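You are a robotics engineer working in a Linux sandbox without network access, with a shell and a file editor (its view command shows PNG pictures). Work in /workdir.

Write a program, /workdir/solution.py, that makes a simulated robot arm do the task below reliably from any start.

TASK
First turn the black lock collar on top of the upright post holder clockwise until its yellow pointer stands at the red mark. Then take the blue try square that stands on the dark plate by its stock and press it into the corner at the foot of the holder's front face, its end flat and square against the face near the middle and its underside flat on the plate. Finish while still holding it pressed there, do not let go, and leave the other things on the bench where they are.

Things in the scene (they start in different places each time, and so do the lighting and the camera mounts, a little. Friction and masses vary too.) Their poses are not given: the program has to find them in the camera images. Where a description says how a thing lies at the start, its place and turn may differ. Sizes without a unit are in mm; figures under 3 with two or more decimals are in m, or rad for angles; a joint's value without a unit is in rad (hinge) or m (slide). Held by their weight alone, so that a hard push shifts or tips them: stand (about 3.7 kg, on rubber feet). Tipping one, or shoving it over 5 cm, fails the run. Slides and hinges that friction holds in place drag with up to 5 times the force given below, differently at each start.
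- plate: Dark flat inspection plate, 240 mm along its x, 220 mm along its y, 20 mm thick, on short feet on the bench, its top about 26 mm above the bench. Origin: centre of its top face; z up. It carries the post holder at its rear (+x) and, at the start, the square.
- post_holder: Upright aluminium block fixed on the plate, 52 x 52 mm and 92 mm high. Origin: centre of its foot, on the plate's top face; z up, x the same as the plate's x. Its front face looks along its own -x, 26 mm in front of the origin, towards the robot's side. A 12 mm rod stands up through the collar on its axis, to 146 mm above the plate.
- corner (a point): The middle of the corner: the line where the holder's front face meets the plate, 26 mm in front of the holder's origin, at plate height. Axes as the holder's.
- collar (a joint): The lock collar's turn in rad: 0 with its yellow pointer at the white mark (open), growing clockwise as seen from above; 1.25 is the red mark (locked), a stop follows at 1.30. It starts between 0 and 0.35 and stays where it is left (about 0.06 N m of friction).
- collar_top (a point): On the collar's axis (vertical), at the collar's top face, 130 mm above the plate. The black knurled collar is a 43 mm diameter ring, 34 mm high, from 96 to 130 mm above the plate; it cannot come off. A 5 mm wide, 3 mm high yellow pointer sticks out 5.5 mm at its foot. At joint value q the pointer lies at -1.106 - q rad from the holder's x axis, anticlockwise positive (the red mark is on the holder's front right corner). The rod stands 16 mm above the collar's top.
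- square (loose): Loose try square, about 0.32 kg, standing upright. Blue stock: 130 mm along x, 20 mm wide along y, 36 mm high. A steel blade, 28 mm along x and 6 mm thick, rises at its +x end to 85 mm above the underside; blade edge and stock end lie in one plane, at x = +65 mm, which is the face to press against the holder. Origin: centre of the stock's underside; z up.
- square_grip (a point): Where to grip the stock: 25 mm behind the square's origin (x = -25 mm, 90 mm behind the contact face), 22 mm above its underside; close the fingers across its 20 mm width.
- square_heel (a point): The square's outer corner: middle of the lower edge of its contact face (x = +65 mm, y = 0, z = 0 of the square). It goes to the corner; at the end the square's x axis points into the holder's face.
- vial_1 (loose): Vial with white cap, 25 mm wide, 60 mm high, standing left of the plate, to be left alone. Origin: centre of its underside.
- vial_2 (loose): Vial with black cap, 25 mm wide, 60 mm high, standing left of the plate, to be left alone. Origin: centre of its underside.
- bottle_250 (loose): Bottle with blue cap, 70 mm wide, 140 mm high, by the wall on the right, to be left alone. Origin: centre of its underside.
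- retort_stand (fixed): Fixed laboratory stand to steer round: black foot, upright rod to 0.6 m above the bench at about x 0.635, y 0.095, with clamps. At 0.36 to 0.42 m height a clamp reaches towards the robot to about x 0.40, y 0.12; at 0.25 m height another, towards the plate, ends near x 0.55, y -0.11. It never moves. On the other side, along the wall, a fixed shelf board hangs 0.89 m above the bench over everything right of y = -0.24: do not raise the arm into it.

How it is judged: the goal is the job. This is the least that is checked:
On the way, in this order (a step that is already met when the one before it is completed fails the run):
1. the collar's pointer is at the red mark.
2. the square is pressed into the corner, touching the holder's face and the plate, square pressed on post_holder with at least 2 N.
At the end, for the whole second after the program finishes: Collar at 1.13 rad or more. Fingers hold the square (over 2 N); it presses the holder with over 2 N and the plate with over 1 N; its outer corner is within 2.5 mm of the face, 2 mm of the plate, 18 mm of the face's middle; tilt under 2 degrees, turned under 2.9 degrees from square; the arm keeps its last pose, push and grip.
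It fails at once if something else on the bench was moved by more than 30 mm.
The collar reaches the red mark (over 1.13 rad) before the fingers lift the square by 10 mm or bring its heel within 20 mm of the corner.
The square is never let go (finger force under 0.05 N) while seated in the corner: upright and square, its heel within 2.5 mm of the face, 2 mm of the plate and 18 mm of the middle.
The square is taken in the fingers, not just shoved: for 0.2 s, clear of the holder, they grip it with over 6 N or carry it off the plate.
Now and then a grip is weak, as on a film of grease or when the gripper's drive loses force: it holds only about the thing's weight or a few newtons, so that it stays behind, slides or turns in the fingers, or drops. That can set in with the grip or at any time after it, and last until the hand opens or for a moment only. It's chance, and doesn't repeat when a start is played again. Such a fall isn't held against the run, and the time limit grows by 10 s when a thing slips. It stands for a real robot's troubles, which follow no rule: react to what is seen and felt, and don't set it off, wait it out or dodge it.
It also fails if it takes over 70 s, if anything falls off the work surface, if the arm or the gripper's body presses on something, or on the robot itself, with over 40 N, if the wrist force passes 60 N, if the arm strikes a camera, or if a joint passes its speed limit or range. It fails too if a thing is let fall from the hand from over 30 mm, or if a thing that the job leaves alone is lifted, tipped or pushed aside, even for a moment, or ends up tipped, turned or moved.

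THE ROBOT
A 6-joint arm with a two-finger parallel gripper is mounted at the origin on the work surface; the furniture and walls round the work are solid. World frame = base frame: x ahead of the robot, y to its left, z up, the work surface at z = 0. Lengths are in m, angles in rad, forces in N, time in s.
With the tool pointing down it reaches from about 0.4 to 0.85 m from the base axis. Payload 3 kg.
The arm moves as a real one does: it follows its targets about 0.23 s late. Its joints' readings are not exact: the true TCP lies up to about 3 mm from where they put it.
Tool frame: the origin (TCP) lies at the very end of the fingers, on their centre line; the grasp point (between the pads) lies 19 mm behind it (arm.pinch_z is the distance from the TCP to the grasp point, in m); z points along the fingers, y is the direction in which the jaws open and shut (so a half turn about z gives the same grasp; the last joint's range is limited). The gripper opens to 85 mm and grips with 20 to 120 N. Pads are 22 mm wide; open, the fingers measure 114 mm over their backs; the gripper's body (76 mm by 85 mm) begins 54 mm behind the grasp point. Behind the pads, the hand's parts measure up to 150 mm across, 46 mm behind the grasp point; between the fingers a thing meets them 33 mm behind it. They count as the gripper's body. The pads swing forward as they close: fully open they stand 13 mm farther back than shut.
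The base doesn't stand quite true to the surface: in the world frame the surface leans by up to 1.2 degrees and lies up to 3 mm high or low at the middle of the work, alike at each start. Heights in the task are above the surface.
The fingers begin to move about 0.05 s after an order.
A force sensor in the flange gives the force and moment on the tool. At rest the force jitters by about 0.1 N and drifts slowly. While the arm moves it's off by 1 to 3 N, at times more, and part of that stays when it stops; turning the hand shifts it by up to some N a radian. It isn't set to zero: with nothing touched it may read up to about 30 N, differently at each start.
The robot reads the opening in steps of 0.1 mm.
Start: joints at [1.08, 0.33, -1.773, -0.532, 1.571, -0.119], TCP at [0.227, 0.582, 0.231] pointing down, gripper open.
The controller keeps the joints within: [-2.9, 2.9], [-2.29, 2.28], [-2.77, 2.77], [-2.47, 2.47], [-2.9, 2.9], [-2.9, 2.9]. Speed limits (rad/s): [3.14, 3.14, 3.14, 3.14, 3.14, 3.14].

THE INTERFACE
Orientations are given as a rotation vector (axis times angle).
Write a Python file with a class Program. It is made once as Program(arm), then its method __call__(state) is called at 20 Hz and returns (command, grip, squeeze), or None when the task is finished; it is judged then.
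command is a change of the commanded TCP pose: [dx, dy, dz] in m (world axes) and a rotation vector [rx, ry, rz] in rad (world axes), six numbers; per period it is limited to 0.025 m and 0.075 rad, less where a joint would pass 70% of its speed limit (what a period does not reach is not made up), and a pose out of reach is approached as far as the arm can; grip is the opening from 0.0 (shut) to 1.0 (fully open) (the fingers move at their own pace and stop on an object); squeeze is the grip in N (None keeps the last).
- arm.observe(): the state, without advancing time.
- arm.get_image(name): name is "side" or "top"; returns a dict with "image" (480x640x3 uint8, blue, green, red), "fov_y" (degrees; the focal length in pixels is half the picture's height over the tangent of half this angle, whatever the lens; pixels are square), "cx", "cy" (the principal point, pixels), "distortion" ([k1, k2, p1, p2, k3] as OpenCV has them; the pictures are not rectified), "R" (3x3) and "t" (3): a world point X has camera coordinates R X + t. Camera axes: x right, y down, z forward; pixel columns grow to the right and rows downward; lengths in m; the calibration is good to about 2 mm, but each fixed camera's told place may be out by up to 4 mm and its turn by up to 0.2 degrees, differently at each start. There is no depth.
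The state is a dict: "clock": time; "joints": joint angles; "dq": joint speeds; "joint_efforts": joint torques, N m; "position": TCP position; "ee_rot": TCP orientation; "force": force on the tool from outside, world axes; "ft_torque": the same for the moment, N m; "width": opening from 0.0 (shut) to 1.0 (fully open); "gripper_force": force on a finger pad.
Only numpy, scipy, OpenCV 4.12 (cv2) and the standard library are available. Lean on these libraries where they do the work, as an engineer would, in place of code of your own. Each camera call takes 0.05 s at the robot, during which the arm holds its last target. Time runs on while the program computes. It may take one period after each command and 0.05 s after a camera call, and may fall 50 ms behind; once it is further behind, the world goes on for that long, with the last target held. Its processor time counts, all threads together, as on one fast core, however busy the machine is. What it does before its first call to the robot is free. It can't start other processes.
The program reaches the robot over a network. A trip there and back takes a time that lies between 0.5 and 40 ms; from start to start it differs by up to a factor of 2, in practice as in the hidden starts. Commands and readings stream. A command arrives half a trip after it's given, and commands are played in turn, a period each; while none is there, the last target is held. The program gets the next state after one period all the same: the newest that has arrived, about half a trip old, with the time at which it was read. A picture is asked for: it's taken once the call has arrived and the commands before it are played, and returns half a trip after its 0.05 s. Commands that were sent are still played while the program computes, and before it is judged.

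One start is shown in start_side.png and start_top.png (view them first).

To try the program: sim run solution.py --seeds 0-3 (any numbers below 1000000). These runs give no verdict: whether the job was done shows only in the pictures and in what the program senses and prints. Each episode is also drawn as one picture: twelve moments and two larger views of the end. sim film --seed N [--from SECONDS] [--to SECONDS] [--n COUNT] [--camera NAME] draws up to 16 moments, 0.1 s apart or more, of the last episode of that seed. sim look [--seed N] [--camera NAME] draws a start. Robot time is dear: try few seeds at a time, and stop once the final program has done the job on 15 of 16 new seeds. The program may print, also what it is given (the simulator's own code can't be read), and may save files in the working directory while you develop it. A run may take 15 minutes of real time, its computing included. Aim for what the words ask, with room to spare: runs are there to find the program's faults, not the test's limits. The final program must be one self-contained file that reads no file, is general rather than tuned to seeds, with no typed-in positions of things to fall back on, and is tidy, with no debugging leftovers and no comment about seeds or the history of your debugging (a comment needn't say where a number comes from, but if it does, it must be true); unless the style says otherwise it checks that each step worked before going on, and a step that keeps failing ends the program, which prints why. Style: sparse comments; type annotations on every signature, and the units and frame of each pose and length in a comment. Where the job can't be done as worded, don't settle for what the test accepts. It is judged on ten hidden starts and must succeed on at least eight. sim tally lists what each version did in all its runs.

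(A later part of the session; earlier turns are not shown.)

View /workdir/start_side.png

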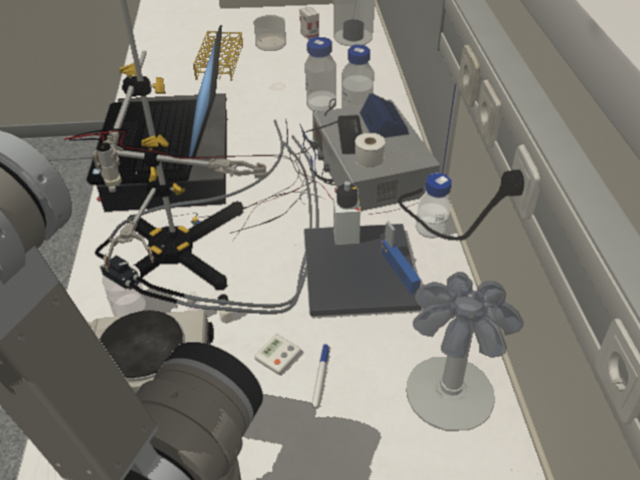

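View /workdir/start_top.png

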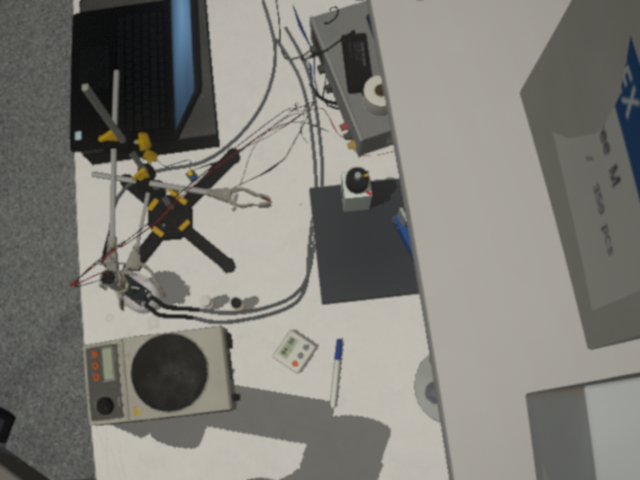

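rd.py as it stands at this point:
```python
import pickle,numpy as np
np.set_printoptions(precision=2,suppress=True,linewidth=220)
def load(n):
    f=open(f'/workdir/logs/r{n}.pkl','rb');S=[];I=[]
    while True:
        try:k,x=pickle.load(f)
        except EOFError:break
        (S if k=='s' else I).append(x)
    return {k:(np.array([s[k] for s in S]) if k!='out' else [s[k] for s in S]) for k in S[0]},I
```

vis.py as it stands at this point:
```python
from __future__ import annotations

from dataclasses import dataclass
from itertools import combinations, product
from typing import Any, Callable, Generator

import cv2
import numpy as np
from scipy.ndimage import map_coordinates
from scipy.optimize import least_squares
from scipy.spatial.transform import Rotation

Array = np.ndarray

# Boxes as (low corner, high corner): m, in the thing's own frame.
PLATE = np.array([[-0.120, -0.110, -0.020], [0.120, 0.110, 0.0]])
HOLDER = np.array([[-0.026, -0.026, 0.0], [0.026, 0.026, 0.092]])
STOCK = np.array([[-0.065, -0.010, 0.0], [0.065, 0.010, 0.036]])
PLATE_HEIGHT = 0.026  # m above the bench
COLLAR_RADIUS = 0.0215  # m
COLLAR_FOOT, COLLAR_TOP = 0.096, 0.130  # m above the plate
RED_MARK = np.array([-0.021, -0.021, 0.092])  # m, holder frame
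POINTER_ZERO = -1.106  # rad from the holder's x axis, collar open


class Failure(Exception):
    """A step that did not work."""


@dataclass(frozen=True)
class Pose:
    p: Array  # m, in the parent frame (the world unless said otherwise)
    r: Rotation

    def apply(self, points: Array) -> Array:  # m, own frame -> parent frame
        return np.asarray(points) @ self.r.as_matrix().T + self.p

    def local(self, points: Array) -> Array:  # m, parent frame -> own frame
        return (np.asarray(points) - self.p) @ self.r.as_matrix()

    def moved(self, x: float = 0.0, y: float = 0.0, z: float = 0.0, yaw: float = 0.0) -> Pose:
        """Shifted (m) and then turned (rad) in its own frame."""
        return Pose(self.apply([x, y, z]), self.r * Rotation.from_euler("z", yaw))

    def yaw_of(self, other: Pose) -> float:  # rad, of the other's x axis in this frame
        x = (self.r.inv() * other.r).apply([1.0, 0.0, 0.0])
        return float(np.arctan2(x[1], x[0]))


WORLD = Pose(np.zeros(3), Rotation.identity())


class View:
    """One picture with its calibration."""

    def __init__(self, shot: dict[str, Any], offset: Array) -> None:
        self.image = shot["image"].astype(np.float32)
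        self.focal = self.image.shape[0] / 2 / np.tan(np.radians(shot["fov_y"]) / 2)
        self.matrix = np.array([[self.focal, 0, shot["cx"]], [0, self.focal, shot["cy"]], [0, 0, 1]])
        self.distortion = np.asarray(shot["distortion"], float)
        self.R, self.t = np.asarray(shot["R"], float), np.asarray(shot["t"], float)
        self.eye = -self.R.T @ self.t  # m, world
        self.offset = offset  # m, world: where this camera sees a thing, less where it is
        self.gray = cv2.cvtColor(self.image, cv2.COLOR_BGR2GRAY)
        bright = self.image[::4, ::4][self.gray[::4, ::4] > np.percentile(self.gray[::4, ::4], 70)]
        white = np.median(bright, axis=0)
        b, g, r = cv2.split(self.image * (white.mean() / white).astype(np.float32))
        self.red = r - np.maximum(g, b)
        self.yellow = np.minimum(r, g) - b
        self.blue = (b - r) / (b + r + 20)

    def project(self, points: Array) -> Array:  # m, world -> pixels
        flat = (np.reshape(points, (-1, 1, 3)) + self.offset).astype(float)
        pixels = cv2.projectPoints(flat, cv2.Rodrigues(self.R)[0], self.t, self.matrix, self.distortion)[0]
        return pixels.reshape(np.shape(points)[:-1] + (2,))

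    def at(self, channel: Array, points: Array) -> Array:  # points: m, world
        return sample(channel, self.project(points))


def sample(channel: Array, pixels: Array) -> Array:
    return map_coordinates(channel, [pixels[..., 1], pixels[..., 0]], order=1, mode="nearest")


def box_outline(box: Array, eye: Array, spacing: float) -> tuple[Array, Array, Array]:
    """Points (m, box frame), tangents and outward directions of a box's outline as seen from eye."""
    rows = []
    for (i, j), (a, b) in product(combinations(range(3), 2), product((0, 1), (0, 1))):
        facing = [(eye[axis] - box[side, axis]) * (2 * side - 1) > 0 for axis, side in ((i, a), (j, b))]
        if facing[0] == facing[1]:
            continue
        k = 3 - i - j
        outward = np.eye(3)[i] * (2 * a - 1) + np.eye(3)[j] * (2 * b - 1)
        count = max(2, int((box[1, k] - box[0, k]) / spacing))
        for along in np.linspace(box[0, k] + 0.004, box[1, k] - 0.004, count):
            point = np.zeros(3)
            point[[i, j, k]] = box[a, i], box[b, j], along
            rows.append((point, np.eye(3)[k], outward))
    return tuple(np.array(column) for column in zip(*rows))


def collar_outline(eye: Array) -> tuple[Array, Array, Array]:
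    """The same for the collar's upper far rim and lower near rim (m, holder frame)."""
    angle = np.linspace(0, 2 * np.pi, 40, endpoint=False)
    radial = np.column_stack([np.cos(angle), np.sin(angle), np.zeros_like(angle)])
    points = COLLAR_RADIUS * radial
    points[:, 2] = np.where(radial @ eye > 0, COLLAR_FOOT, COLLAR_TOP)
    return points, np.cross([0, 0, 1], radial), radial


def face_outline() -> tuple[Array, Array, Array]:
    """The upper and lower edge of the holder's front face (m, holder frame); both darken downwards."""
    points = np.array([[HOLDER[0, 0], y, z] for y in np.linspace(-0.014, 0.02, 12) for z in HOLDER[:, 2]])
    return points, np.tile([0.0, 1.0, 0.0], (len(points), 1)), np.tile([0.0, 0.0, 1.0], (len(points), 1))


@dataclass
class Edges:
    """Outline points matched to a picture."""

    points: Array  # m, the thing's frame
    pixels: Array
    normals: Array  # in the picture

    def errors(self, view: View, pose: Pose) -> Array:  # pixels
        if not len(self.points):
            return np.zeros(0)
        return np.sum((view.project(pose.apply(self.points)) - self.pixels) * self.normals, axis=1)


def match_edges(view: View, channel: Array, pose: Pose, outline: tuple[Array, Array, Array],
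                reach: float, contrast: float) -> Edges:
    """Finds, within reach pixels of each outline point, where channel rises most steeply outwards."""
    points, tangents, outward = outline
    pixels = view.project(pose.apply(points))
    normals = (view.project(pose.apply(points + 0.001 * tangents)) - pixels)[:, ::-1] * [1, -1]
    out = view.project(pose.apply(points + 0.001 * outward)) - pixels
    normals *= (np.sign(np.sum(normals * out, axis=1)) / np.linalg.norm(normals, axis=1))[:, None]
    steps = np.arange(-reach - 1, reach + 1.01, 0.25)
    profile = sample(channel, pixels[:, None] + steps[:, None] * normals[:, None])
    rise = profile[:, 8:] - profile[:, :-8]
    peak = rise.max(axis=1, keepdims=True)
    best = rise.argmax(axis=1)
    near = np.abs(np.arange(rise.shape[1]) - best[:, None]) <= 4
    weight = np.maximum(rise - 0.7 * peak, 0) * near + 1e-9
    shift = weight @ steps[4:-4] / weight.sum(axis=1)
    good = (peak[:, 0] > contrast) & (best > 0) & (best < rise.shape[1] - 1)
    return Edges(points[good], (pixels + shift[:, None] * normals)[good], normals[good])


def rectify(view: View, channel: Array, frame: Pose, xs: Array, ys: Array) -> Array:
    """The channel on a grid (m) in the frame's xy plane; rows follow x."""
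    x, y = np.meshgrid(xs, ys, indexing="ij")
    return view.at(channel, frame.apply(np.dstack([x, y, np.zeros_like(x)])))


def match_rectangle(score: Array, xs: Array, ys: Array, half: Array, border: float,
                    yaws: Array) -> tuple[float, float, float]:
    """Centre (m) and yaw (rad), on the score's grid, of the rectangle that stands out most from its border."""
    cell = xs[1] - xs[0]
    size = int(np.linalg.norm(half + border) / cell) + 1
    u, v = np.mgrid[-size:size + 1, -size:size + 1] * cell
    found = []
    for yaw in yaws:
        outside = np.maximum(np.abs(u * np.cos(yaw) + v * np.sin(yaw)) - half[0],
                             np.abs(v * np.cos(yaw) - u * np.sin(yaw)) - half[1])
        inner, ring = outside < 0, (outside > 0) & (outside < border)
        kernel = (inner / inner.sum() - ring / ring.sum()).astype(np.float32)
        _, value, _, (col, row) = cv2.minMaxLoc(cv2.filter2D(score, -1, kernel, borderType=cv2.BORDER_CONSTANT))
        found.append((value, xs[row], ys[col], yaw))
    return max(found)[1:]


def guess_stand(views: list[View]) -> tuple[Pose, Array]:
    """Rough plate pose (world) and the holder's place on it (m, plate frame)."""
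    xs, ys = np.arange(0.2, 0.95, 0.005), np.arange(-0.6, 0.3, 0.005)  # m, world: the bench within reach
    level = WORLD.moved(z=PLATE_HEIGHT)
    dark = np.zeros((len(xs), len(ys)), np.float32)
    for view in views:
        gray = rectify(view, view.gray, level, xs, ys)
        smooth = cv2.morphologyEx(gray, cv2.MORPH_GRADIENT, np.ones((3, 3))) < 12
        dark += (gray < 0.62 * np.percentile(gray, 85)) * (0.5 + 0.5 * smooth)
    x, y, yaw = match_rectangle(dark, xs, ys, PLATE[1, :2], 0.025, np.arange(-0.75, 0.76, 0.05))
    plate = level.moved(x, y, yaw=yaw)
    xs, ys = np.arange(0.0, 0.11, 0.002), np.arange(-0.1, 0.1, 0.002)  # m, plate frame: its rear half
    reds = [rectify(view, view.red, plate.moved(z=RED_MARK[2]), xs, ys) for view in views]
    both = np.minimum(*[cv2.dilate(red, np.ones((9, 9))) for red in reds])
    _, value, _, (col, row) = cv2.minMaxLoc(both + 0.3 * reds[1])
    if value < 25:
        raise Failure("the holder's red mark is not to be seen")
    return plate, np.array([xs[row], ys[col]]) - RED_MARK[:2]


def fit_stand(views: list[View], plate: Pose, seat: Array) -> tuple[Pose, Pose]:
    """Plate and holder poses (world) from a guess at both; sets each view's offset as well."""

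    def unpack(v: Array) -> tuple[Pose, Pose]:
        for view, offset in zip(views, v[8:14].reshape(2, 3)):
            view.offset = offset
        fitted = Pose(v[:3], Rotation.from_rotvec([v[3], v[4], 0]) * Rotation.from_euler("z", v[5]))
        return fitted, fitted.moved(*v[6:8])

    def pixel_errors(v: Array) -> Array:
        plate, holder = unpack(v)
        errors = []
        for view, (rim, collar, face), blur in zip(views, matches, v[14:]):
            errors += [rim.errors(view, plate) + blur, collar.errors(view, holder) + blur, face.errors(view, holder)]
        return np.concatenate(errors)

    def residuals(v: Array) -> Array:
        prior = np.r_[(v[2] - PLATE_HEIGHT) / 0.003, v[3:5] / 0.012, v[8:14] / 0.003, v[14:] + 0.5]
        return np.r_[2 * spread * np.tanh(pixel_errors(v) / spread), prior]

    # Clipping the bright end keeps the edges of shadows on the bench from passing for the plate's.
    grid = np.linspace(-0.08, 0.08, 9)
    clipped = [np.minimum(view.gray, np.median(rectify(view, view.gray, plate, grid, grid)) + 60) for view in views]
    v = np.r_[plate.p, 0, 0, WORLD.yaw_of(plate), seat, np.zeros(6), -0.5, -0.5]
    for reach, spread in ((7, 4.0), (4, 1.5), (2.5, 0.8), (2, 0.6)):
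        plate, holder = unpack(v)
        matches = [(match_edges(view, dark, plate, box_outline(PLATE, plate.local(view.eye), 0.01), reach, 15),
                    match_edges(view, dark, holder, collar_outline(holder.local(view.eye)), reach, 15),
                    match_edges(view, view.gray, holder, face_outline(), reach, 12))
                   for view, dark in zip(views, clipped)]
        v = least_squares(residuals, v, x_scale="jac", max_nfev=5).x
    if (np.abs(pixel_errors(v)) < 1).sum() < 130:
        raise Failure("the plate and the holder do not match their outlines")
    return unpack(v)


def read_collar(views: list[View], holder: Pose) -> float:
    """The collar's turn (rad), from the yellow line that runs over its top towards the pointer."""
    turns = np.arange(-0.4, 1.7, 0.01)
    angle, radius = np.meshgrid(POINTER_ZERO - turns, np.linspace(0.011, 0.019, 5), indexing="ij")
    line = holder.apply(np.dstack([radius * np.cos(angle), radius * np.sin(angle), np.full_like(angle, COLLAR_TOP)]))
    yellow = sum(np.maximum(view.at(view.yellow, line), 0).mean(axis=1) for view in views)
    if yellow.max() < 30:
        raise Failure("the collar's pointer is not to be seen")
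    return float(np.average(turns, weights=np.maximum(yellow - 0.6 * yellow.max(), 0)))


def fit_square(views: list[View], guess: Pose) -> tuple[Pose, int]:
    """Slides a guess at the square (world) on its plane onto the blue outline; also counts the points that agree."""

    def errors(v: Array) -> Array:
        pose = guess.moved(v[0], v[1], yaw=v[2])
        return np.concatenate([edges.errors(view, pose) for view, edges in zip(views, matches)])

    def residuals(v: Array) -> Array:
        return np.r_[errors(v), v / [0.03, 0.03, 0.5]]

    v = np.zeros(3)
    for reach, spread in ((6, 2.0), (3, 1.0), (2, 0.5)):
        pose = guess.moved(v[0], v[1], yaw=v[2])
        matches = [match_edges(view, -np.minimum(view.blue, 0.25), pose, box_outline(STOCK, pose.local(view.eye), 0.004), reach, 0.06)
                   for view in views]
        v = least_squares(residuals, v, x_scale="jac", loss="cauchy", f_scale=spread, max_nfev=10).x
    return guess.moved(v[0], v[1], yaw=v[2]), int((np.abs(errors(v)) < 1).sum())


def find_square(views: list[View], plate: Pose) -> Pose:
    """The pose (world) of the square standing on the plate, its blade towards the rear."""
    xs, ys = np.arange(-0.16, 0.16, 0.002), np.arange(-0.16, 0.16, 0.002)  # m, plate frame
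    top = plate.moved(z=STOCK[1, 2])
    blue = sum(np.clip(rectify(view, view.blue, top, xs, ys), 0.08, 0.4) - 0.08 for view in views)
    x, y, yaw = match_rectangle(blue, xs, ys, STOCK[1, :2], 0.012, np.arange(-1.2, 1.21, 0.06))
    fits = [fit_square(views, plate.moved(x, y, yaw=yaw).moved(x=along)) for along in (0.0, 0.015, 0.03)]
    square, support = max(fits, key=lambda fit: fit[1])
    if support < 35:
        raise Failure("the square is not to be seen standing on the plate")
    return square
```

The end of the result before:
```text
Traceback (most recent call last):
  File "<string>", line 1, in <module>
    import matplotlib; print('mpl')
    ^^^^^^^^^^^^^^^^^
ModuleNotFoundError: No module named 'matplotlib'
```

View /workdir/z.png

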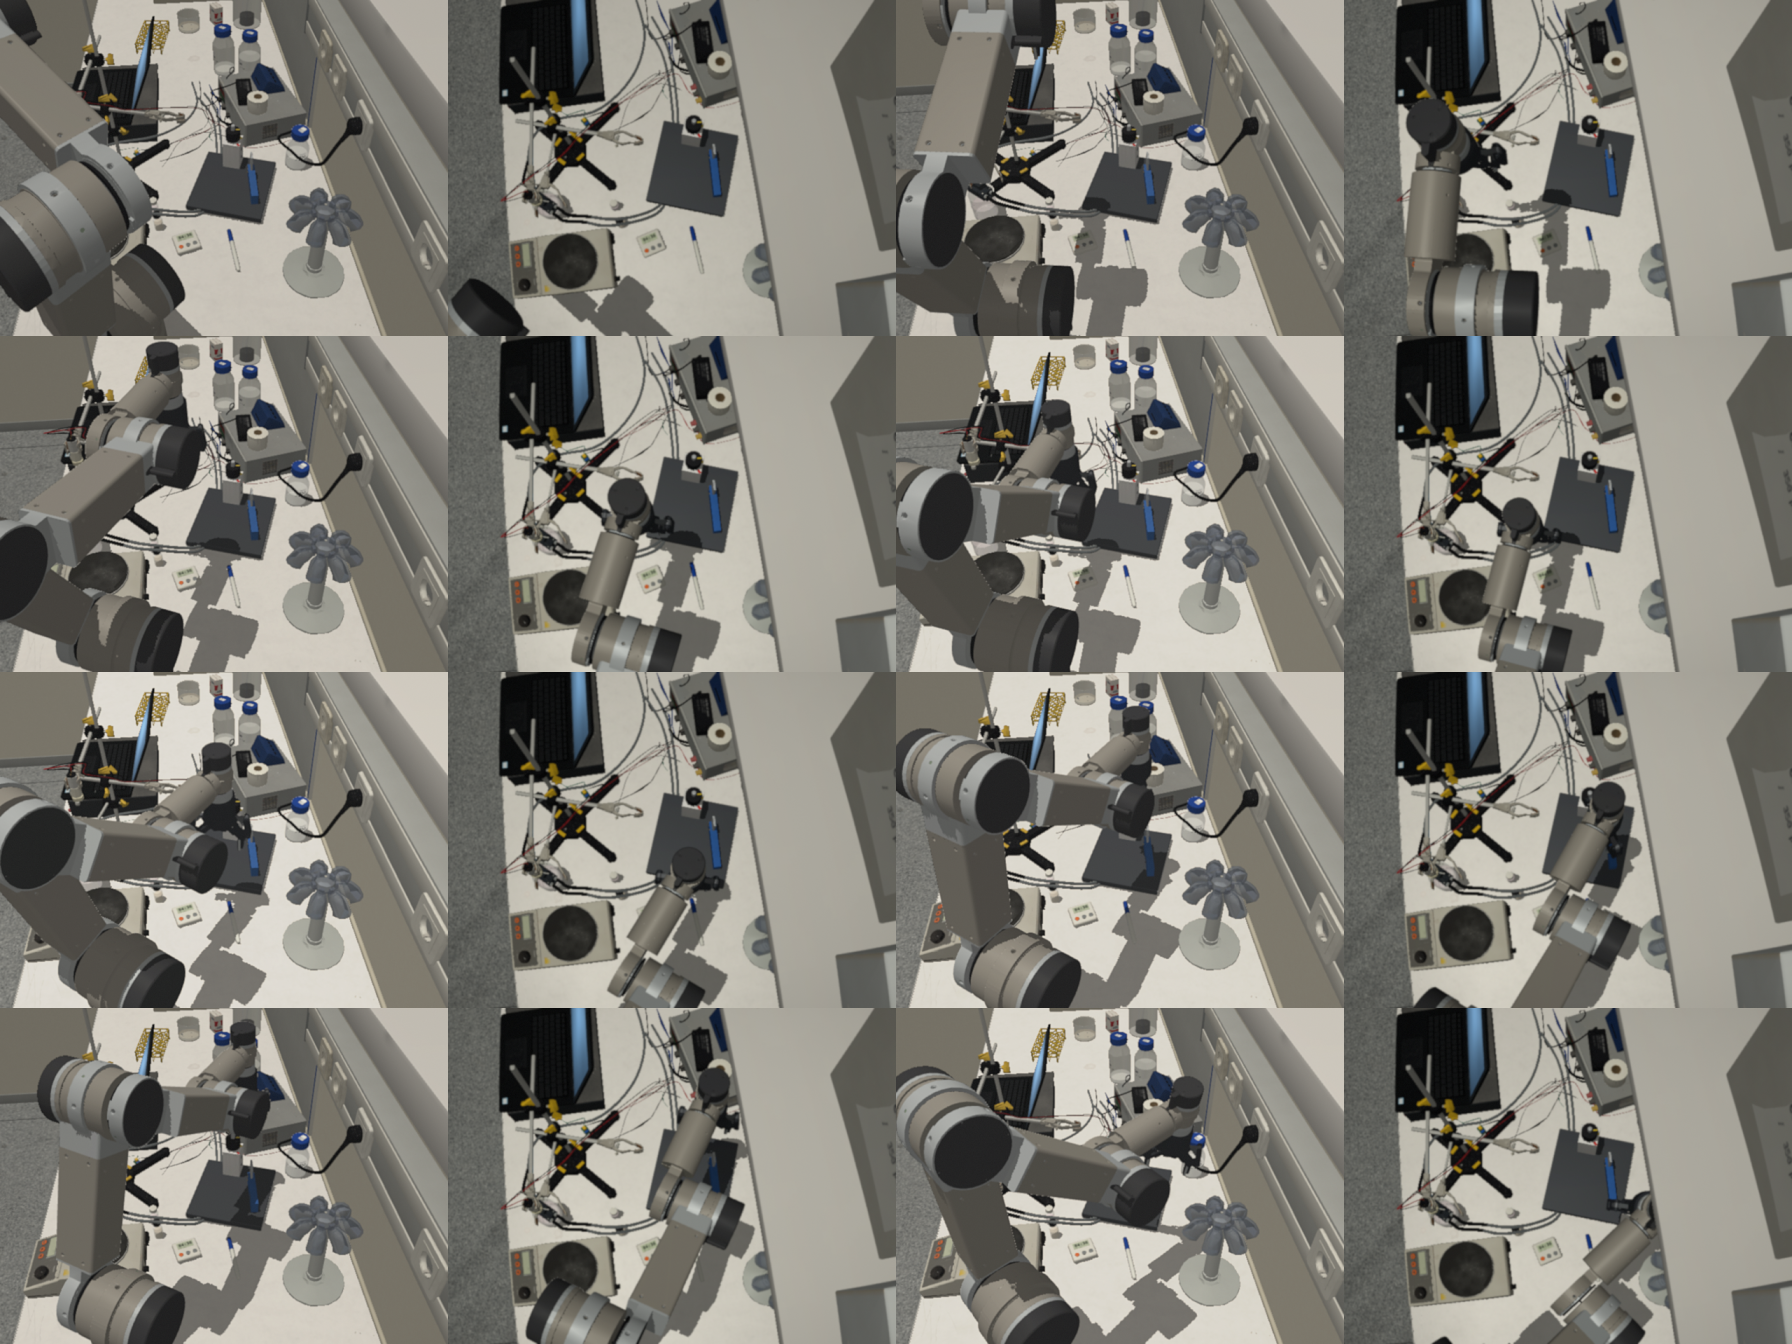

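```bash
cd /workdir; cat > fk.py <<'E'
from rd import *
from scipy.optimize import least_squares
from scipy.spatial.transform import Rotation as R
S,I=load(0)
def fk(p,q):
    h,l1,l2,l3,l4,off=p
    a1=q[1];a2=q[1]-q[2];a3=a2+q[3]
    u=lambda a:np.array([np.sin(a),0,np.cos(a)])
    e=np.array([0,0,h])+l1*u(a1);w=e+l2*u(a2);j5=w+l3*u(a3)+[0,off,0]
    t=j5+l4*(np.sin(q[4])*u(a3+np.pi/2)+np.cos(q[4])*np.array([0,SG,0]))
    return R.from_euler('z',q[0]).apply([e,w,j5,t])
for SG in(1,-1):
    r=least_squares(lambda p:np.concatenate([fk(p,q)[3]-x for q,x in zip(S['joints'][::5],S['position'][::5])]),[.2,.4,.4,.2,.3,.07])
    print(r.x.round(4),r.cost)
    if r.cost<1e-4:
        for k in range(0,len(S['clock']),20):print(fk(r.x,S['joints'][k]).ravel())
np.set_printoptions(precision=3)
for k in range(0,len(S['clock']),8): print('%.2f'%S['clock'][k],S['ph'][k],S['force'][k],S['ft_torque'][k],(S['position'][k]-S['tp'][k])*1e3)
E
python3 fk.py
```

```text
[-0.16  0.36  0.31  0.24 -0.21  0.07] 0.0008313213933868586
[0.28 0.36 0.31 0.23 0.23 0.07] 6.27349230660514e-19
[0.06 0.1  0.62 0.18 0.34 0.46 0.23 0.58 0.46 0.23 0.58 0.23]
[0.02 0.04 0.63 0.18 0.29 0.53 0.24 0.52 0.53 0.24 0.52 0.3 ]
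[-0.05 -0.06  0.63  0.16  0.16  0.69  0.27  0.38  0.69  0.27  0.38  0.46]
[-0.06 -0.06  0.63  0.16  0.14  0.73  0.28  0.35  0.73  0.28  0.35  0.5 ]
[-0.09 -0.04  0.62  0.17  0.09  0.73  0.35  0.26  0.73  0.35  0.26  0.5 ]
[-0.1  -0.01  0.62  0.19  0.03  0.73  0.41  0.13  0.73  0.41  0.13  0.5 ]
[-0.1   0.02  0.62  0.19 -0.03  0.73  0.43  0.    0.73  0.43  0.    0.5 ]
[-0.12  0.03  0.62  0.18 -0.04  0.69  0.43 -0.03  0.69  0.43 -0.03  0.46]
[-0.12  0.05  0.61  0.16 -0.07  0.56  0.41 -0.1   0.56  0.41 -0.1   0.33]
[-0.11  0.05  0.62  0.17 -0.07  0.51  0.41 -0.1   0.51  0.41 -0.1   0.29]
[-0.05  0.02  0.63  0.17 -0.07  0.43  0.41 -0.08  0.43  0.41 -0.08  0.2 ]
[-0.05  0.04  0.63  0.14 -0.11  0.43  0.37 -0.19  0.43  0.37 -0.18  0.2 ]
[-0.04  0.04  0.63  0.14 -0.11  0.43  0.37 -0.2   0.43  0.37 -0.2   0.2 ]
[ 0.01 -0.01  0.64  0.2  -0.16  0.44  0.43 -0.24  0.44  0.43 -0.24  0.21]
[ 0.05 -0.03  0.63  0.25 -0.19  0.45  0.48 -0.26  0.45  0.48 -0.26  0.22]
[ 0.05 -0.04  0.63  0.26 -0.19  0.45  0.49 -0.26  0.45  0.49 -0.26  0.22]
[ 0.1  -0.06  0.62  0.32 -0.21  0.45  0.55 -0.28  0.45  0.55 -0.28  0.22]
[ 0.12 -0.08  0.61  0.35 -0.22  0.45  0.59 -0.28  0.45  0.59 -0.28  0.22]
[ 0.08 -0.06  0.62  0.29 -0.22  0.44  0.52 -0.3   0.44  0.53 -0.29  0.22]
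[ 0.   -0.    0.64  0.14 -0.2   0.43  0.34 -0.34  0.44  0.38 -0.32  0.22]
0.00 move/command [  4.31    7.654 -12.78 ] [ 0.184 -0.247 -0.084] [-0.064  0.28  -0.328]
0.39 move/command [  3.506   8.209 -12.591] [ 0.212 -0.235 -0.075] [ -5.151  20.165 -18.542]
0.79 move/command [  4.027   8.719 -13.871] [ 0.191 -0.232 -0.093] [ -8.317  37.899 -41.651]
1.19 move/command [  4.785   8.074 -13.812] [ 0.195 -0.254 -0.082] [-11.371  44.236 -56.595]
1.59 move/command [  4.644   8.698 -12.963] [ 0.167 -0.252 -0.099] [ -9.668  39.658 -50.308]
1.99 move/command [  5.482   7.773 -13.52 ] [ 0.143 -0.259 -0.092] [ -5.834  22.289 -29.804]
2.39 snap/wait/command [  5.15    7.312 -13.98 ] [ 0.144 -0.242 -0.072] [-0.882  2.614 -3.842]
2.79 snap/wait/command [  5.651   7.747 -13.703] [ 0.148 -0.274 -0.087] [-0.01   0.271  0.219]
3.33 move/command [  5.829   7.445 -13.753] [ 0.155 -0.276 -0.098] [-7.041 10.055  0.574]
3.73 move/command [  4.433   7.694 -13.239] [ 0.148 -0.232 -0.079] [-34.284  49.587   3.886]
4.12 move/command [  6.654   5.398 -13.266] [ 0.081 -0.265 -0.08 ] [-33.177  49.067   3.936]
4.53 move/command [  7.407   6.197 -12.727] [ 0.044 -0.274 -0.075] [-9.414 14.584  1.86 ]
4.92 move/command [  7.508   7.08  -13.299] [ 0.135 -0.264 -0.076] [-7.309 54.667  1.406]
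5.33 move/command [  7.167   5.357 -14.251] [ 0.062 -0.231 -0.076] [-6.013 61.089  3.558]
5.72 snap/wait/command [  9.155   3.207 -11.831] [ 0.004 -0.275 -0.078] [-1.771 14.612  2.945]
6.12 snap/wait/command [  8.145   4.598 -13.569] [ 0.025 -0.246 -0.071] [-0.045  0.705  0.131]
6.65 move/command [  8.237   4.017 -13.189] [ 0.018 -0.249 -0.053] [0.591 1.705 3.297]
7.05 move/command [  8.094   3.635 -11.629] [ 0.041 -0.236 -0.057] [ 6.455 24.836 40.086]
7.45 move/command [  8.37    3.786 -12.995] [-0.02  -0.265 -0.068] [ 9.037 33.563 54.9  ]
7.85 move/command [  9.166   2.58  -12.846] [-0.017 -0.252 -0.071] [ 3.984 13.637 23.09 ]
8.25 snap/wait/command [  7.873   1.836 -12.147] [-0.029 -0.207 -0.052] [0.206 0.796 2.351]
8.65 snap/wait/command [  8.3    2.18 -12.5 ] [-0.021 -0.206 -0.06 ] [0.049 0.248 0.679]
9.18 move/command [  8.2     1.818 -11.313] [-0.037 -0.214 -0.053] [-1.902 -9.148 49.069]
9.58 move/command [  8.537   2.165 -12.552] [-0.02  -0.195 -0.065] [ -0.982 -10.883  44.182]
9.98 snap/wait/command [  7.946   1.778 -13.028] [-0.065 -0.204 -0.048] [-0.484 -2.875  2.917]
10.38 snap/wait/command [  8.209   1.847 -12.558] [-0.039 -0.222 -0.065] [0.027 0.019 0.661]
10.92 move/command [  9.182   3.355 -13.4  ] [ 0.046 -0.244 -0.057] [15.719 44.296 -0.462]
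11.32 move/command [  8.205   1.476 -13.198] [-0.051 -0.247 -0.076] [17.584 45.802 -1.443]
11.72 snap/wait/command [  9.037   2.326 -12.993] [-0.022 -0.246 -0.075] [ 0.039  4.658 -1.141]
12.12 snap/wait/command [  8.982   2.757 -13.462] [-0.009 -0.238 -0.058] [-0.112  0.439  0.349]
12.65 move/command [  8.491   3.137 -13.074] [-0.006 -0.212 -0.031] [-7.508  4.058 -0.727]
13.05 move/command [  8.168   1.827 -12.853] [-0.007 -0.201 -0.043] [-21.091   8.064  -2.436]
13.45 move/command [  7.028   1.284 -11.883] [-0.041 -0.134 -0.041] [-25.773   9.5    -1.892]
13.85 move/command [  6.019  -0.194 -11.898] [-0.041 -0.103 -0.023] [-21.556   6.925  -1.154]
14.25 move/command [  6.243  -1.296 -13.047] [-0.047 -0.057 -0.016] [-9.289  0.058  0.889]
14.65 snap/wait/command [  5.389  -2.164 -13.699] [-0.073 -0.04  -0.025] [-0.579 -0.865  0.957]
15.05 snap/wait/command [  5.462  -2.324 -12.871] [-0.08  -0.055 -0.017] [0.185 0.307 0.637]
15.57 move/command [  5.374  -2.947 -12.681] [-0.103 -0.039 -0.037] [-6.507  1.618  0.583]
15.97 move/command [  5.629  -0.596 -13.405] [-0.048 -0.04  -0.016] [-17.733   3.648   0.623]
16.38 move/command [  6.685  -0.889 -13.175] [-0.059 -0.143 -0.018] [-22.592   4.442   0.683]
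16.77 move/command [  7.622   0.686 -12.97 ] [-0.075 -0.18  -0.053] [-18.757   3.669   0.688]
17.18 move/command [  7.766   2.159 -12.906] [-0.051 -0.202 -0.039] [-7.703  1.63   0.601]
17.57 snap/wait/command [  7.264   1.964 -14.126] [-0.057 -0.17  -0.038] [-0.375  0.273  0.558]
17.98 snap/wait/command [  7.12    2.791 -13.536] [-0.018 -0.163 -0.046] [0.007 0.188 0.563]
18.51 move/command [  8.881   2.923 -13.568] [ 0.027 -0.281 -0.058] [31.874  8.167 -1.812]
18.91 move/command [  9.864   2.061 -12.694] [-0.071 -0.193 -0.089] [68.132 14.882 -1.557]
19.31 move/command [  7.252   2.085 -12.681] [-0.113 -0.025 -0.074] [48.6   10.073 -0.938]
19.71 snap/wait/command [  8.35    2.236 -11.862] [-0.139  0.031 -0.075] [ 5.315  1.717 -0.112]
20.11 snap/wait/command [  9.045   2.833 -11.716] [-0.117  0.007 -0.06 ] [0.232 0.296 0.483]
```

```bash
cd /workdir; cat > ov2.py <<'E'
from rd import *
from vis import *
S,I=load(0)
def fk(q):
    h,l1,l2,l3,l4,off=.28,.36,.31,.23,.23,.074
    a1=q[1];a2=q[1]-q[2];a3=a2+q[3]
    u=lambda a:np.array([np.sin(a),0,np.cos(a)])
    e=np.array([0,0,h])+l1*u(a1);w=e+l2*u(a2);j5=w+l3*u(a3)+[0,off,0]
    return Rotation.from_euler('z',q[0]),e,w,j5
R=[]
for n,t,d in I[10:14]:
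    v=View(d,np.zeros(3));q=S['joints'][np.argmin(abs(S['clock']-t))]
    r,e,w,j5=fk(q);im=cv2.resize(d['image'],None,fx=1.5,fy=1.5)
    def dr(P,c):
        for p in v.project(P): cv2.circle(im,tuple((p*1.5).astype(int)),1,c,-1)
    a=np.linspace(0,6.28,50)
    for y,c in((-.08,(0,0,255)),(0,(0,255,0)),(.08,(255,0,0))): dr(r.apply(w+np.c_[.055*np.cos(a),y+0*a,.055*np.sin(a)]),c)
    for z in(-.05,.05):dr(r.apply(j5+np.c_[.04*np.cos(a),.04*np.sin(a),z+0*a]),(0,255,255))
    dr(np.c_[.2+.085*np.cos(a),-.41+.085*np.sin(a),.19+0*a],(255,0,255))
    R.append(im)
cv2.imwrite('z.png',np.vstack([np.hstack(R[:2]),np.hstack(R[2:])]))
E
python3 ov2.py
```

View /workdir/z.png

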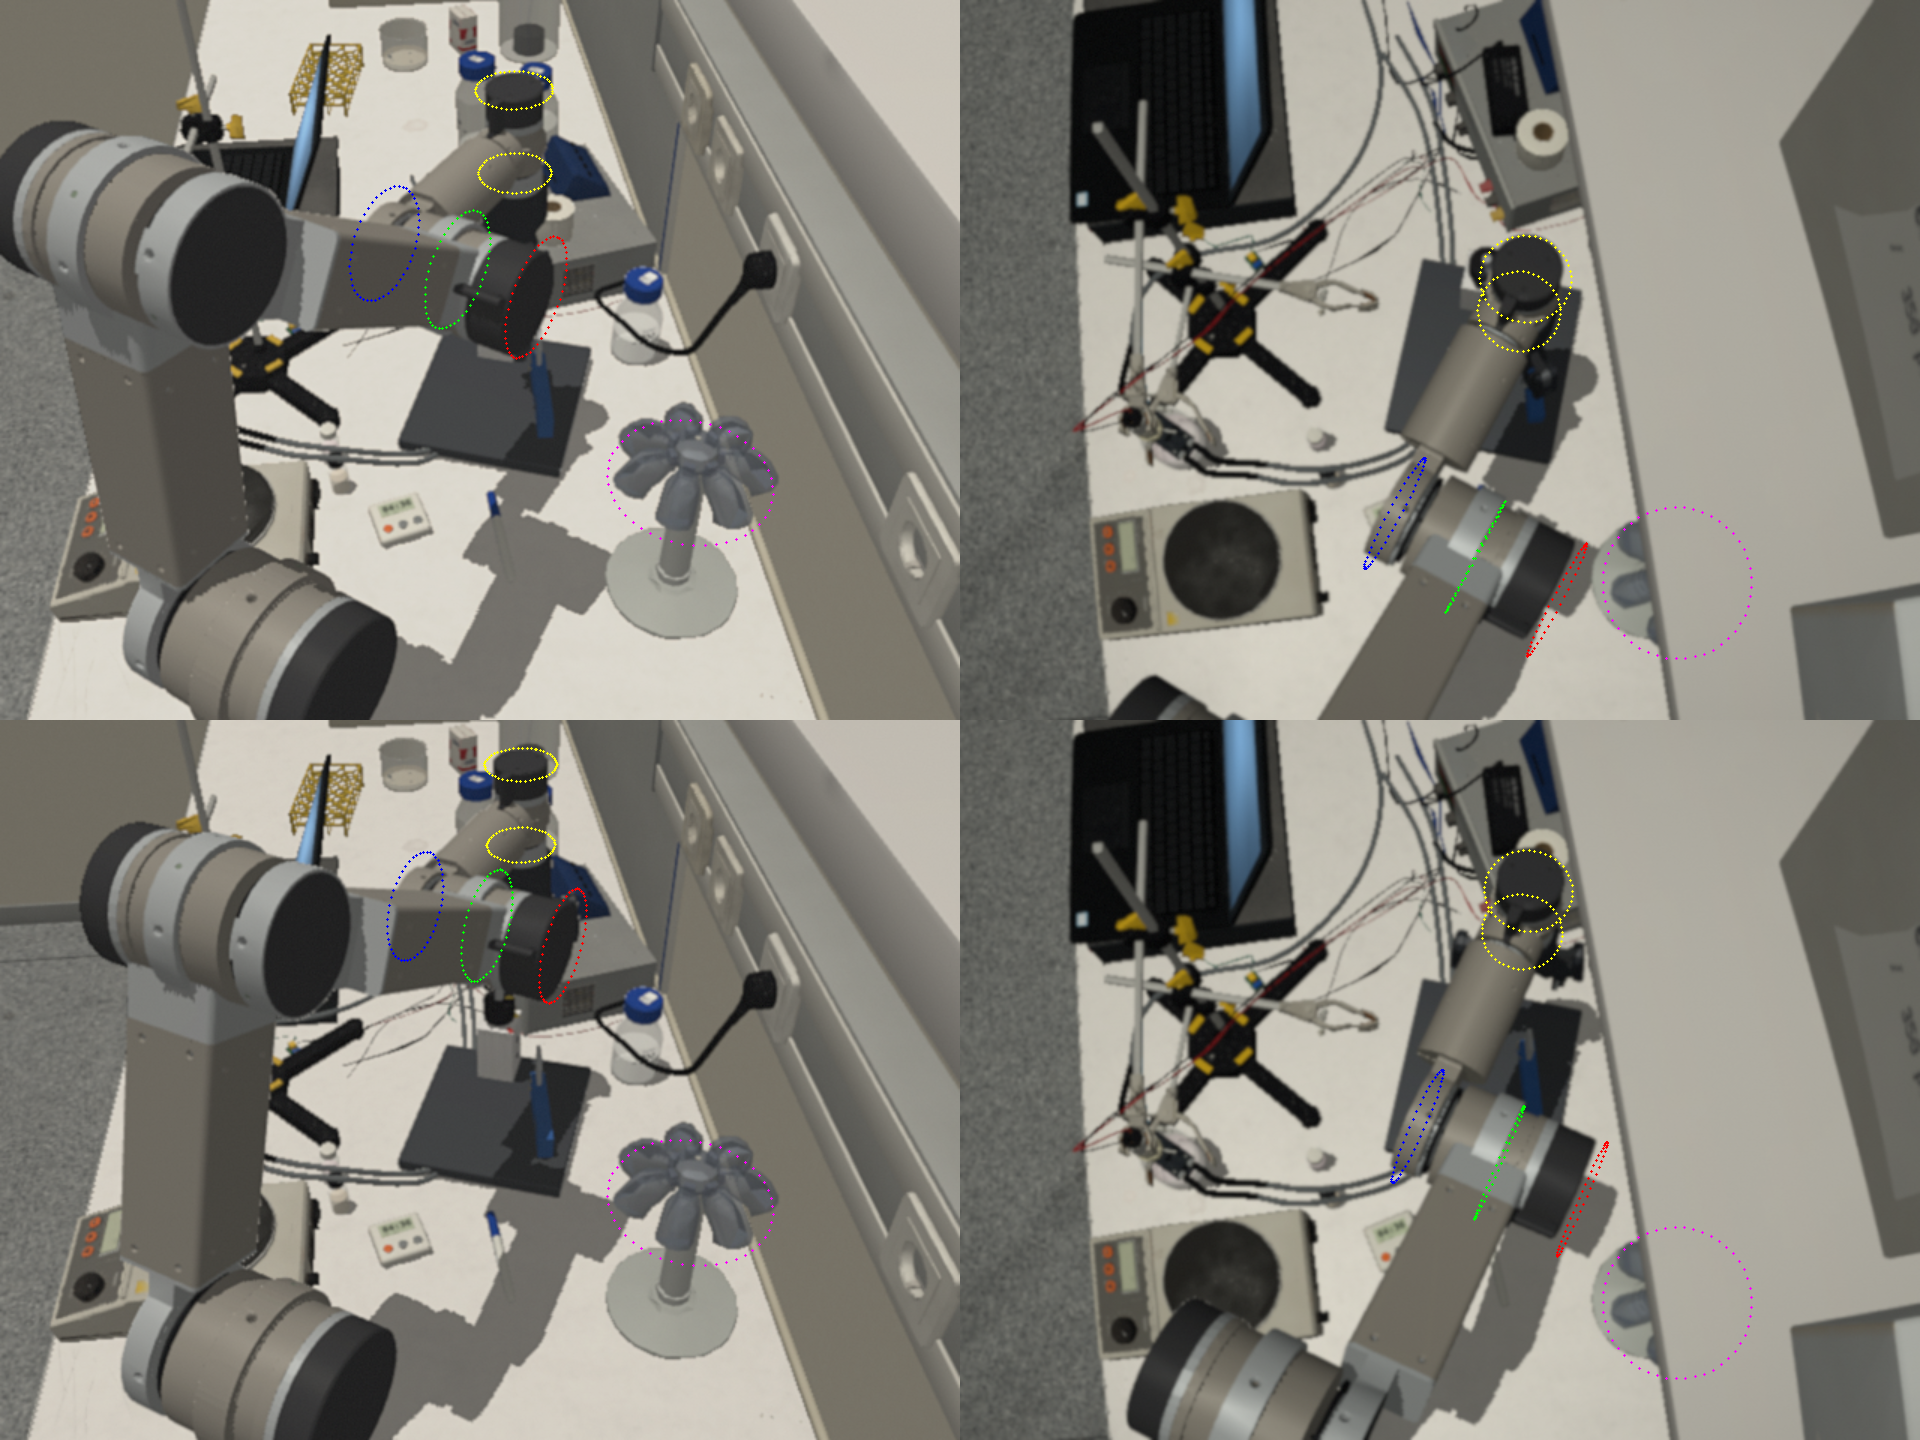

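```bash
cd /workdir; cat > ctl.py <<'E'


Steps = Generator[tuple[Array, float, float], None, Any]

PERIOD = 0.05  # s
FULL_OPENING = 0.085  # m
LOW_CLAMP = np.array([0.55, -0.11])  # m, world: tip of the fixed stand's clamp at 0.25 m height
OVER_LOW_CLAMP, OVER_HIGH_CLAMP = 0.33, 0.52  # m, world heights of the grasp point
COLLAR_GRASP = 0.125  # m above the plate
STOCK_GRASP = np.array([-0.025, 0.0, 0.029])  # m, square frame; the pads bear on the stock below it
LOCKED, STOP = 1.25, 1.30  # rad


def hand_at(frame: Pose, lean: float = 0.0) -> Pose:
    """The hand (world) pointing down at the frame's origin, jaws along its y, wrist leant back by lean (rad)."""
    return Pose(frame.p, frame.r * Rotation.from_euler("xy", [np.pi, -lean]))


def swung(radius: float, bearing: float, height: float) -> Pose:
    """The hand (world) at a radius (m), bearing (rad) and height (m) from the base."""
    return hand_at(WORLD.moved(yaw=bearing).moved(x=radius, z=height))


def raised(hand: Pose, height: float) -> Pose:  # height: m, world
    return Pose(np.r_[hand.p[:2], height], hand.r)


def lean_clear(point: Array) -> float:
    """The lean (rad) that keeps the wrist off the low clamp while the hand works at point (m, world)."""
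    return float(np.interp(np.linalg.norm(point[:2] - LOW_CLAMP), [0.06, 0.12], [0.22, 0.0]))


class Program:
    def __init__(self, arm: Any) -> None:
        self.arm = arm
        self.state = arm.observe()
        self.target = self.hand()  # world: the commanded grasp point with the tool's axes
        self.opening, self.squeeze = FULL_OPENING, 30.0  # m, N
        self.bias = np.zeros((2, 3))  # N and N m, tool axes
        self.steps = self.run()

    def __call__(self, state: dict[str, Any]) -> tuple[Array, float, float] | None:
        self.state = state
        try:
            return next(self.steps, None)
        except Failure as failure:
            print(f"Giving up: {failure}.")
            return None

    def hand(self) -> Pose:  # world: the measured grasp point with the tool's axes
        return Pose(np.array(self.state["position"]), Rotation.from_rotvec(self.state["ee_rot"])).moved(z=-self.arm.pinch_z)

    def load(self) -> Array:
        """Force (N) and moment (N m) on the hand since the last zeroing, world axes."""
        return np.array([self.state["force"], self.state["ft_torque"]]) - self.hand().r.apply(self.bias)

    def zero(self) -> Steps:
        yield from self.wait(0.4)
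        readings = []
        for _ in range(5):
            yield from self.wait(PERIOD)
            readings.append(self.hand().r.inv().apply([self.state["force"], self.state["ft_torque"]]))
        self.bias = np.mean(readings, axis=0)

    def command(self, goal: Pose) -> Steps:  # goal: world
        old, new = (pose.moved(z=self.arm.pinch_z) for pose in (self.target, goal))
        self.target = goal
        yield np.r_[new.p - old.p, (new.r * old.r.inv()).as_rotvec()], self.opening / FULL_OPENING, self.squeeze

    def nudge(self, shift: Array, turn: Array = np.zeros(3)) -> Steps:  # m and rad, world axes
        yield from self.command(Pose(self.target.p + shift, Rotation.from_rotvec(turn) * self.target.r))

    def wait(self, seconds: float) -> Steps:
        for _ in range(round(seconds / PERIOD)):
            yield from self.command(self.target)

    def move(self, *goals: Pose, speed: float = 0.3) -> Steps:
        """Through the poses (world) at a mean speed (m/s), starting and ending gently."""
        path = [self.target, *goals]
        times = np.cumsum([0.0] + [max(np.linalg.norm(b.p - a.p) / speed, (b.r * a.r.inv()).magnitude() / 0.85, 0.2)
                                   for a, b in zip(path, goals)])
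        places = PchipInterpolator(times, [pose.p for pose in path])
        turns = Slerp(times, Rotation.concatenate([pose.r for pose in path]))
        count = int(times[-1] / PERIOD) + 3
        for t in times[-1] * (1 - np.cos(np.pi * np.arange(1, count + 1) / count)) / 2:
            yield from self.command(Pose(places(t), turns(t)))

    def look(self) -> list[View]:
        return [View(self.arm.get_image(name), np.zeros(3)) for name in ("side", "top")]

    def yield_sideways(self) -> Array:
        force = self.load()[0] * [1, 1, 0]
        size = np.linalg.norm(force)
        return force / max(size, 1e-6) * np.clip((size - 1.5) * 0.00002, 0, 0.0004)

    def run(self) -> Steps:
        views = self.look()
        plate, holder = fit_stand(views, *guess_stand(views))
        turn = read_collar(views, holder)
        print('stand', holder.p, plate.r.as_rotvec(), turn)
        away = holder.p[:2] - LOW_CLAMP
        axis = holder.moved(z=COLLAR_GRASP, yaw=np.arctan2(away[1], away[0]) - WORLD.yaw_of(holder) + 0.6)
        grasp = hand_at(axis, lean_clear(holder.p))
        yield from self.move(swung(0.45, 0.9, 0.45), swung(0.44, 0.5, OVER_HIGH_CLAMP), swung(0.44, 0.0, OVER_HIGH_CLAMP),
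                             raised(grasp, OVER_LOW_CLAMP), raised(grasp, grasp.p[2] + 0.05))
        yield from self.move(grasp, speed=0.06)
        self.opening = 0.06
        yield from self.zero()
        self.squeeze = 20.0
        for k in range(30):
            self.opening = max(self.opening - 0.001, 0.03)
            yield from self.nudge(self.yield_sideways())
        self.squeeze = 30.0
        yield from self.wait(0.3)
        up = holder.r.apply([0, 0, 1])
        done = 0
        while done < STOP - turn + 0.3:
            step = 0.04 if done < STOP - turn - 0.25 else 0.01
            done += step
            yield from self.nudge(self.yield_sideways(), -up * step)
            if self.load()[1] @ up > 0.6:
                break
        print('turned', done, 'shift', holder.local(self.hand().p))
        yield from self.wait(0.5)
        self.opening = FULL_OPENING
        yield from self.wait(0.5)
        yield from self.move(raised(self.target, OVER_LOW_CLAMP), swung(0.42, -0.2, OVER_LOW_CLAMP), swung(0.41, -0.15, 0.24))
        yield from self.wait(0.4)
        views = self.look()
        plate, holder = fit_stand(views, plate, plate.local(holder.p)[:2])
        print('stand', holder.p, plate.r.as_rotvec(), read_collar(views, holder))
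        square = find_square(views, plate)
        seat = holder.moved(x=HOLDER[0, 0] - STOCK[1, 0]).moved(*STOCK_GRASP)
        lean = lean_clear(seat.p)
        grasp = hand_at(square.moved(*STOCK_GRASP), lean)
        self.opening = 0.05
        yield from self.move(raised(grasp, 0.17), raised(grasp, grasp.p[2] + 0.04))
        yield from self.move(grasp, speed=0.05)
        yield from self.zero()
        self.squeeze = 20.0
        for k in range(30):
            self.opening = max(self.opening - 0.0015, 0.0)
            yield from self.nudge(self.yield_sideways())
        self.squeeze = 60.0
        yield from self.wait(0.5)
        print('grip', square.local(self.hand().p))
        yield from self.move(raised(self.target, self.target.p[2] + 0.007), speed=0.03)
        yield from self.wait(0.6)
        yield from self.move(hand_at(seat.moved(x=-0.03, z=0.007), lean), hand_at(seat.moved(x=-0.012, z=0.003), lean), speed=0.08)
        yield from self.zero()
        ahead = holder.r.apply([1, 0, 0])
        for k in range(60):
            yield from self.nudge(-up * np.clip((8 - self.load()[0] @ up) * 0.00002, -0.0003, 0.0002))
        for k in range(120):
            yield from self.nudge(-up * np.clip((8 - self.load()[0] @ up) * 0.00001, -0.0003, 0.0002)
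                                  + ahead * np.clip((14 + self.load()[0] @ ahead) * 0.00002, -0.0003, 0.0002))
        yield from self.wait(2)
        print('end', seat.local(self.hand().p), holder.r.as_rotvec())
E
sed -i 's/^from scipy.ndimage/from scipy.interpolate import PchipInterpolator\nfrom scipy.ndimage/; s/import Rotation$/import Rotation, Slerp/' vis.py
cat vis.py ctl.py log_tail.py > dev.py; sim run dev.py --seeds 0-0
cat > pl.py <<'E'
import sys
from rd import *
from scipy.spatial.transform import Rotation as R
S,I=load(int(sys.argv[1]));t0,t1,st=map(float,sys.argv[2:5])
Q=R.from_rotvec(S['ee_rot']);F=Q.inv().apply(S['force']);M=Q.inv().apply(S['ft_torque'])
k0=np.searchsorted(S['clock'],t0);f0=F[k0-4:k0].mean(0);m0=M[k0-4:k0].mean(0);p0=S['position'][k0]
for k in range(k0,np.searchsorted(S['clock'],t1),int(st)):
    T=R.from_rotvec(S['tr'][k]);tp=S['tp'][k]+T.apply([0,0,.0187])
    print('%.2f'%S['clock'][k],S['ph'][k].replace('/command','')[-22:],'F',F[k]-f0,'M',M[k]-m0,'p',Q[k0].inv().apply(S['position'][k]-p0)*1e3,'e',Q[k].inv().apply(tp-S['position'][k])*1e3,'r',(Q[k0].inv()*Q[k]).as_rotvec()*57.3,'w %.1f g %.1f'%(S['width'][k]*85,S['gripper_force'][k]))
E
cat > ph.py <<'E'
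import sys
from rd import *
S,I=load(int(sys.argv[1]))
print(*['%.1f %s;'%(t,p.replace('/command','')) for k,(t,p) in enumerate(zip(S['clock'],S['ph'])) if k==0 or p!=S['ph'][k-1]])
E
python3 ph.py 1
```

```text
seed 0: ran (36.57 s, 1.6 s of it while the program computed)
  peaks (forces smoothed over 0.04 s; joint_speed as a share of its limit): {'wrist_N': 43.85, 'joint_speed': 0.38}
  printed:
    log 1
    stand [ 0.61388085 -0.25137753  0.02495082] [ 0.01280033 -0.0064348  -0.34348499] 0.13934374812580239
    turned 1.2100000000000004 shift [-0.00138287 -0.00263848  0.12709289]
    stand [ 0.61433771 -0.25137763  0.02469031] [ 0.01421914 -0.00574587 -0.34284955] 1.3028768550610774
    grip [-0.02598533  0.00179176  0.03049394]
    end [4.05662828e-05 1.28563546e-03 4.00508109e-03] [ 0.01421914 -0.00574587 -0.34284955]
seed 0 drawn, picture: /workdir/pics/film_18_0.png
1 run
0.0 move; 6.4 zero/wait; 7.0 nudge; 8.5 wait; 8.8 nudge; 11.4 wait; 12.4 move; 15.3 wait; 15.7 move; 18.4 zero/wait; 19.1 nudge; 20.6 wait; 21.1 move; 21.4 wait; 22.1 move; 23.6 zero/wait; 24.2 nudge; 33.2 wait; 35.2 ;
```

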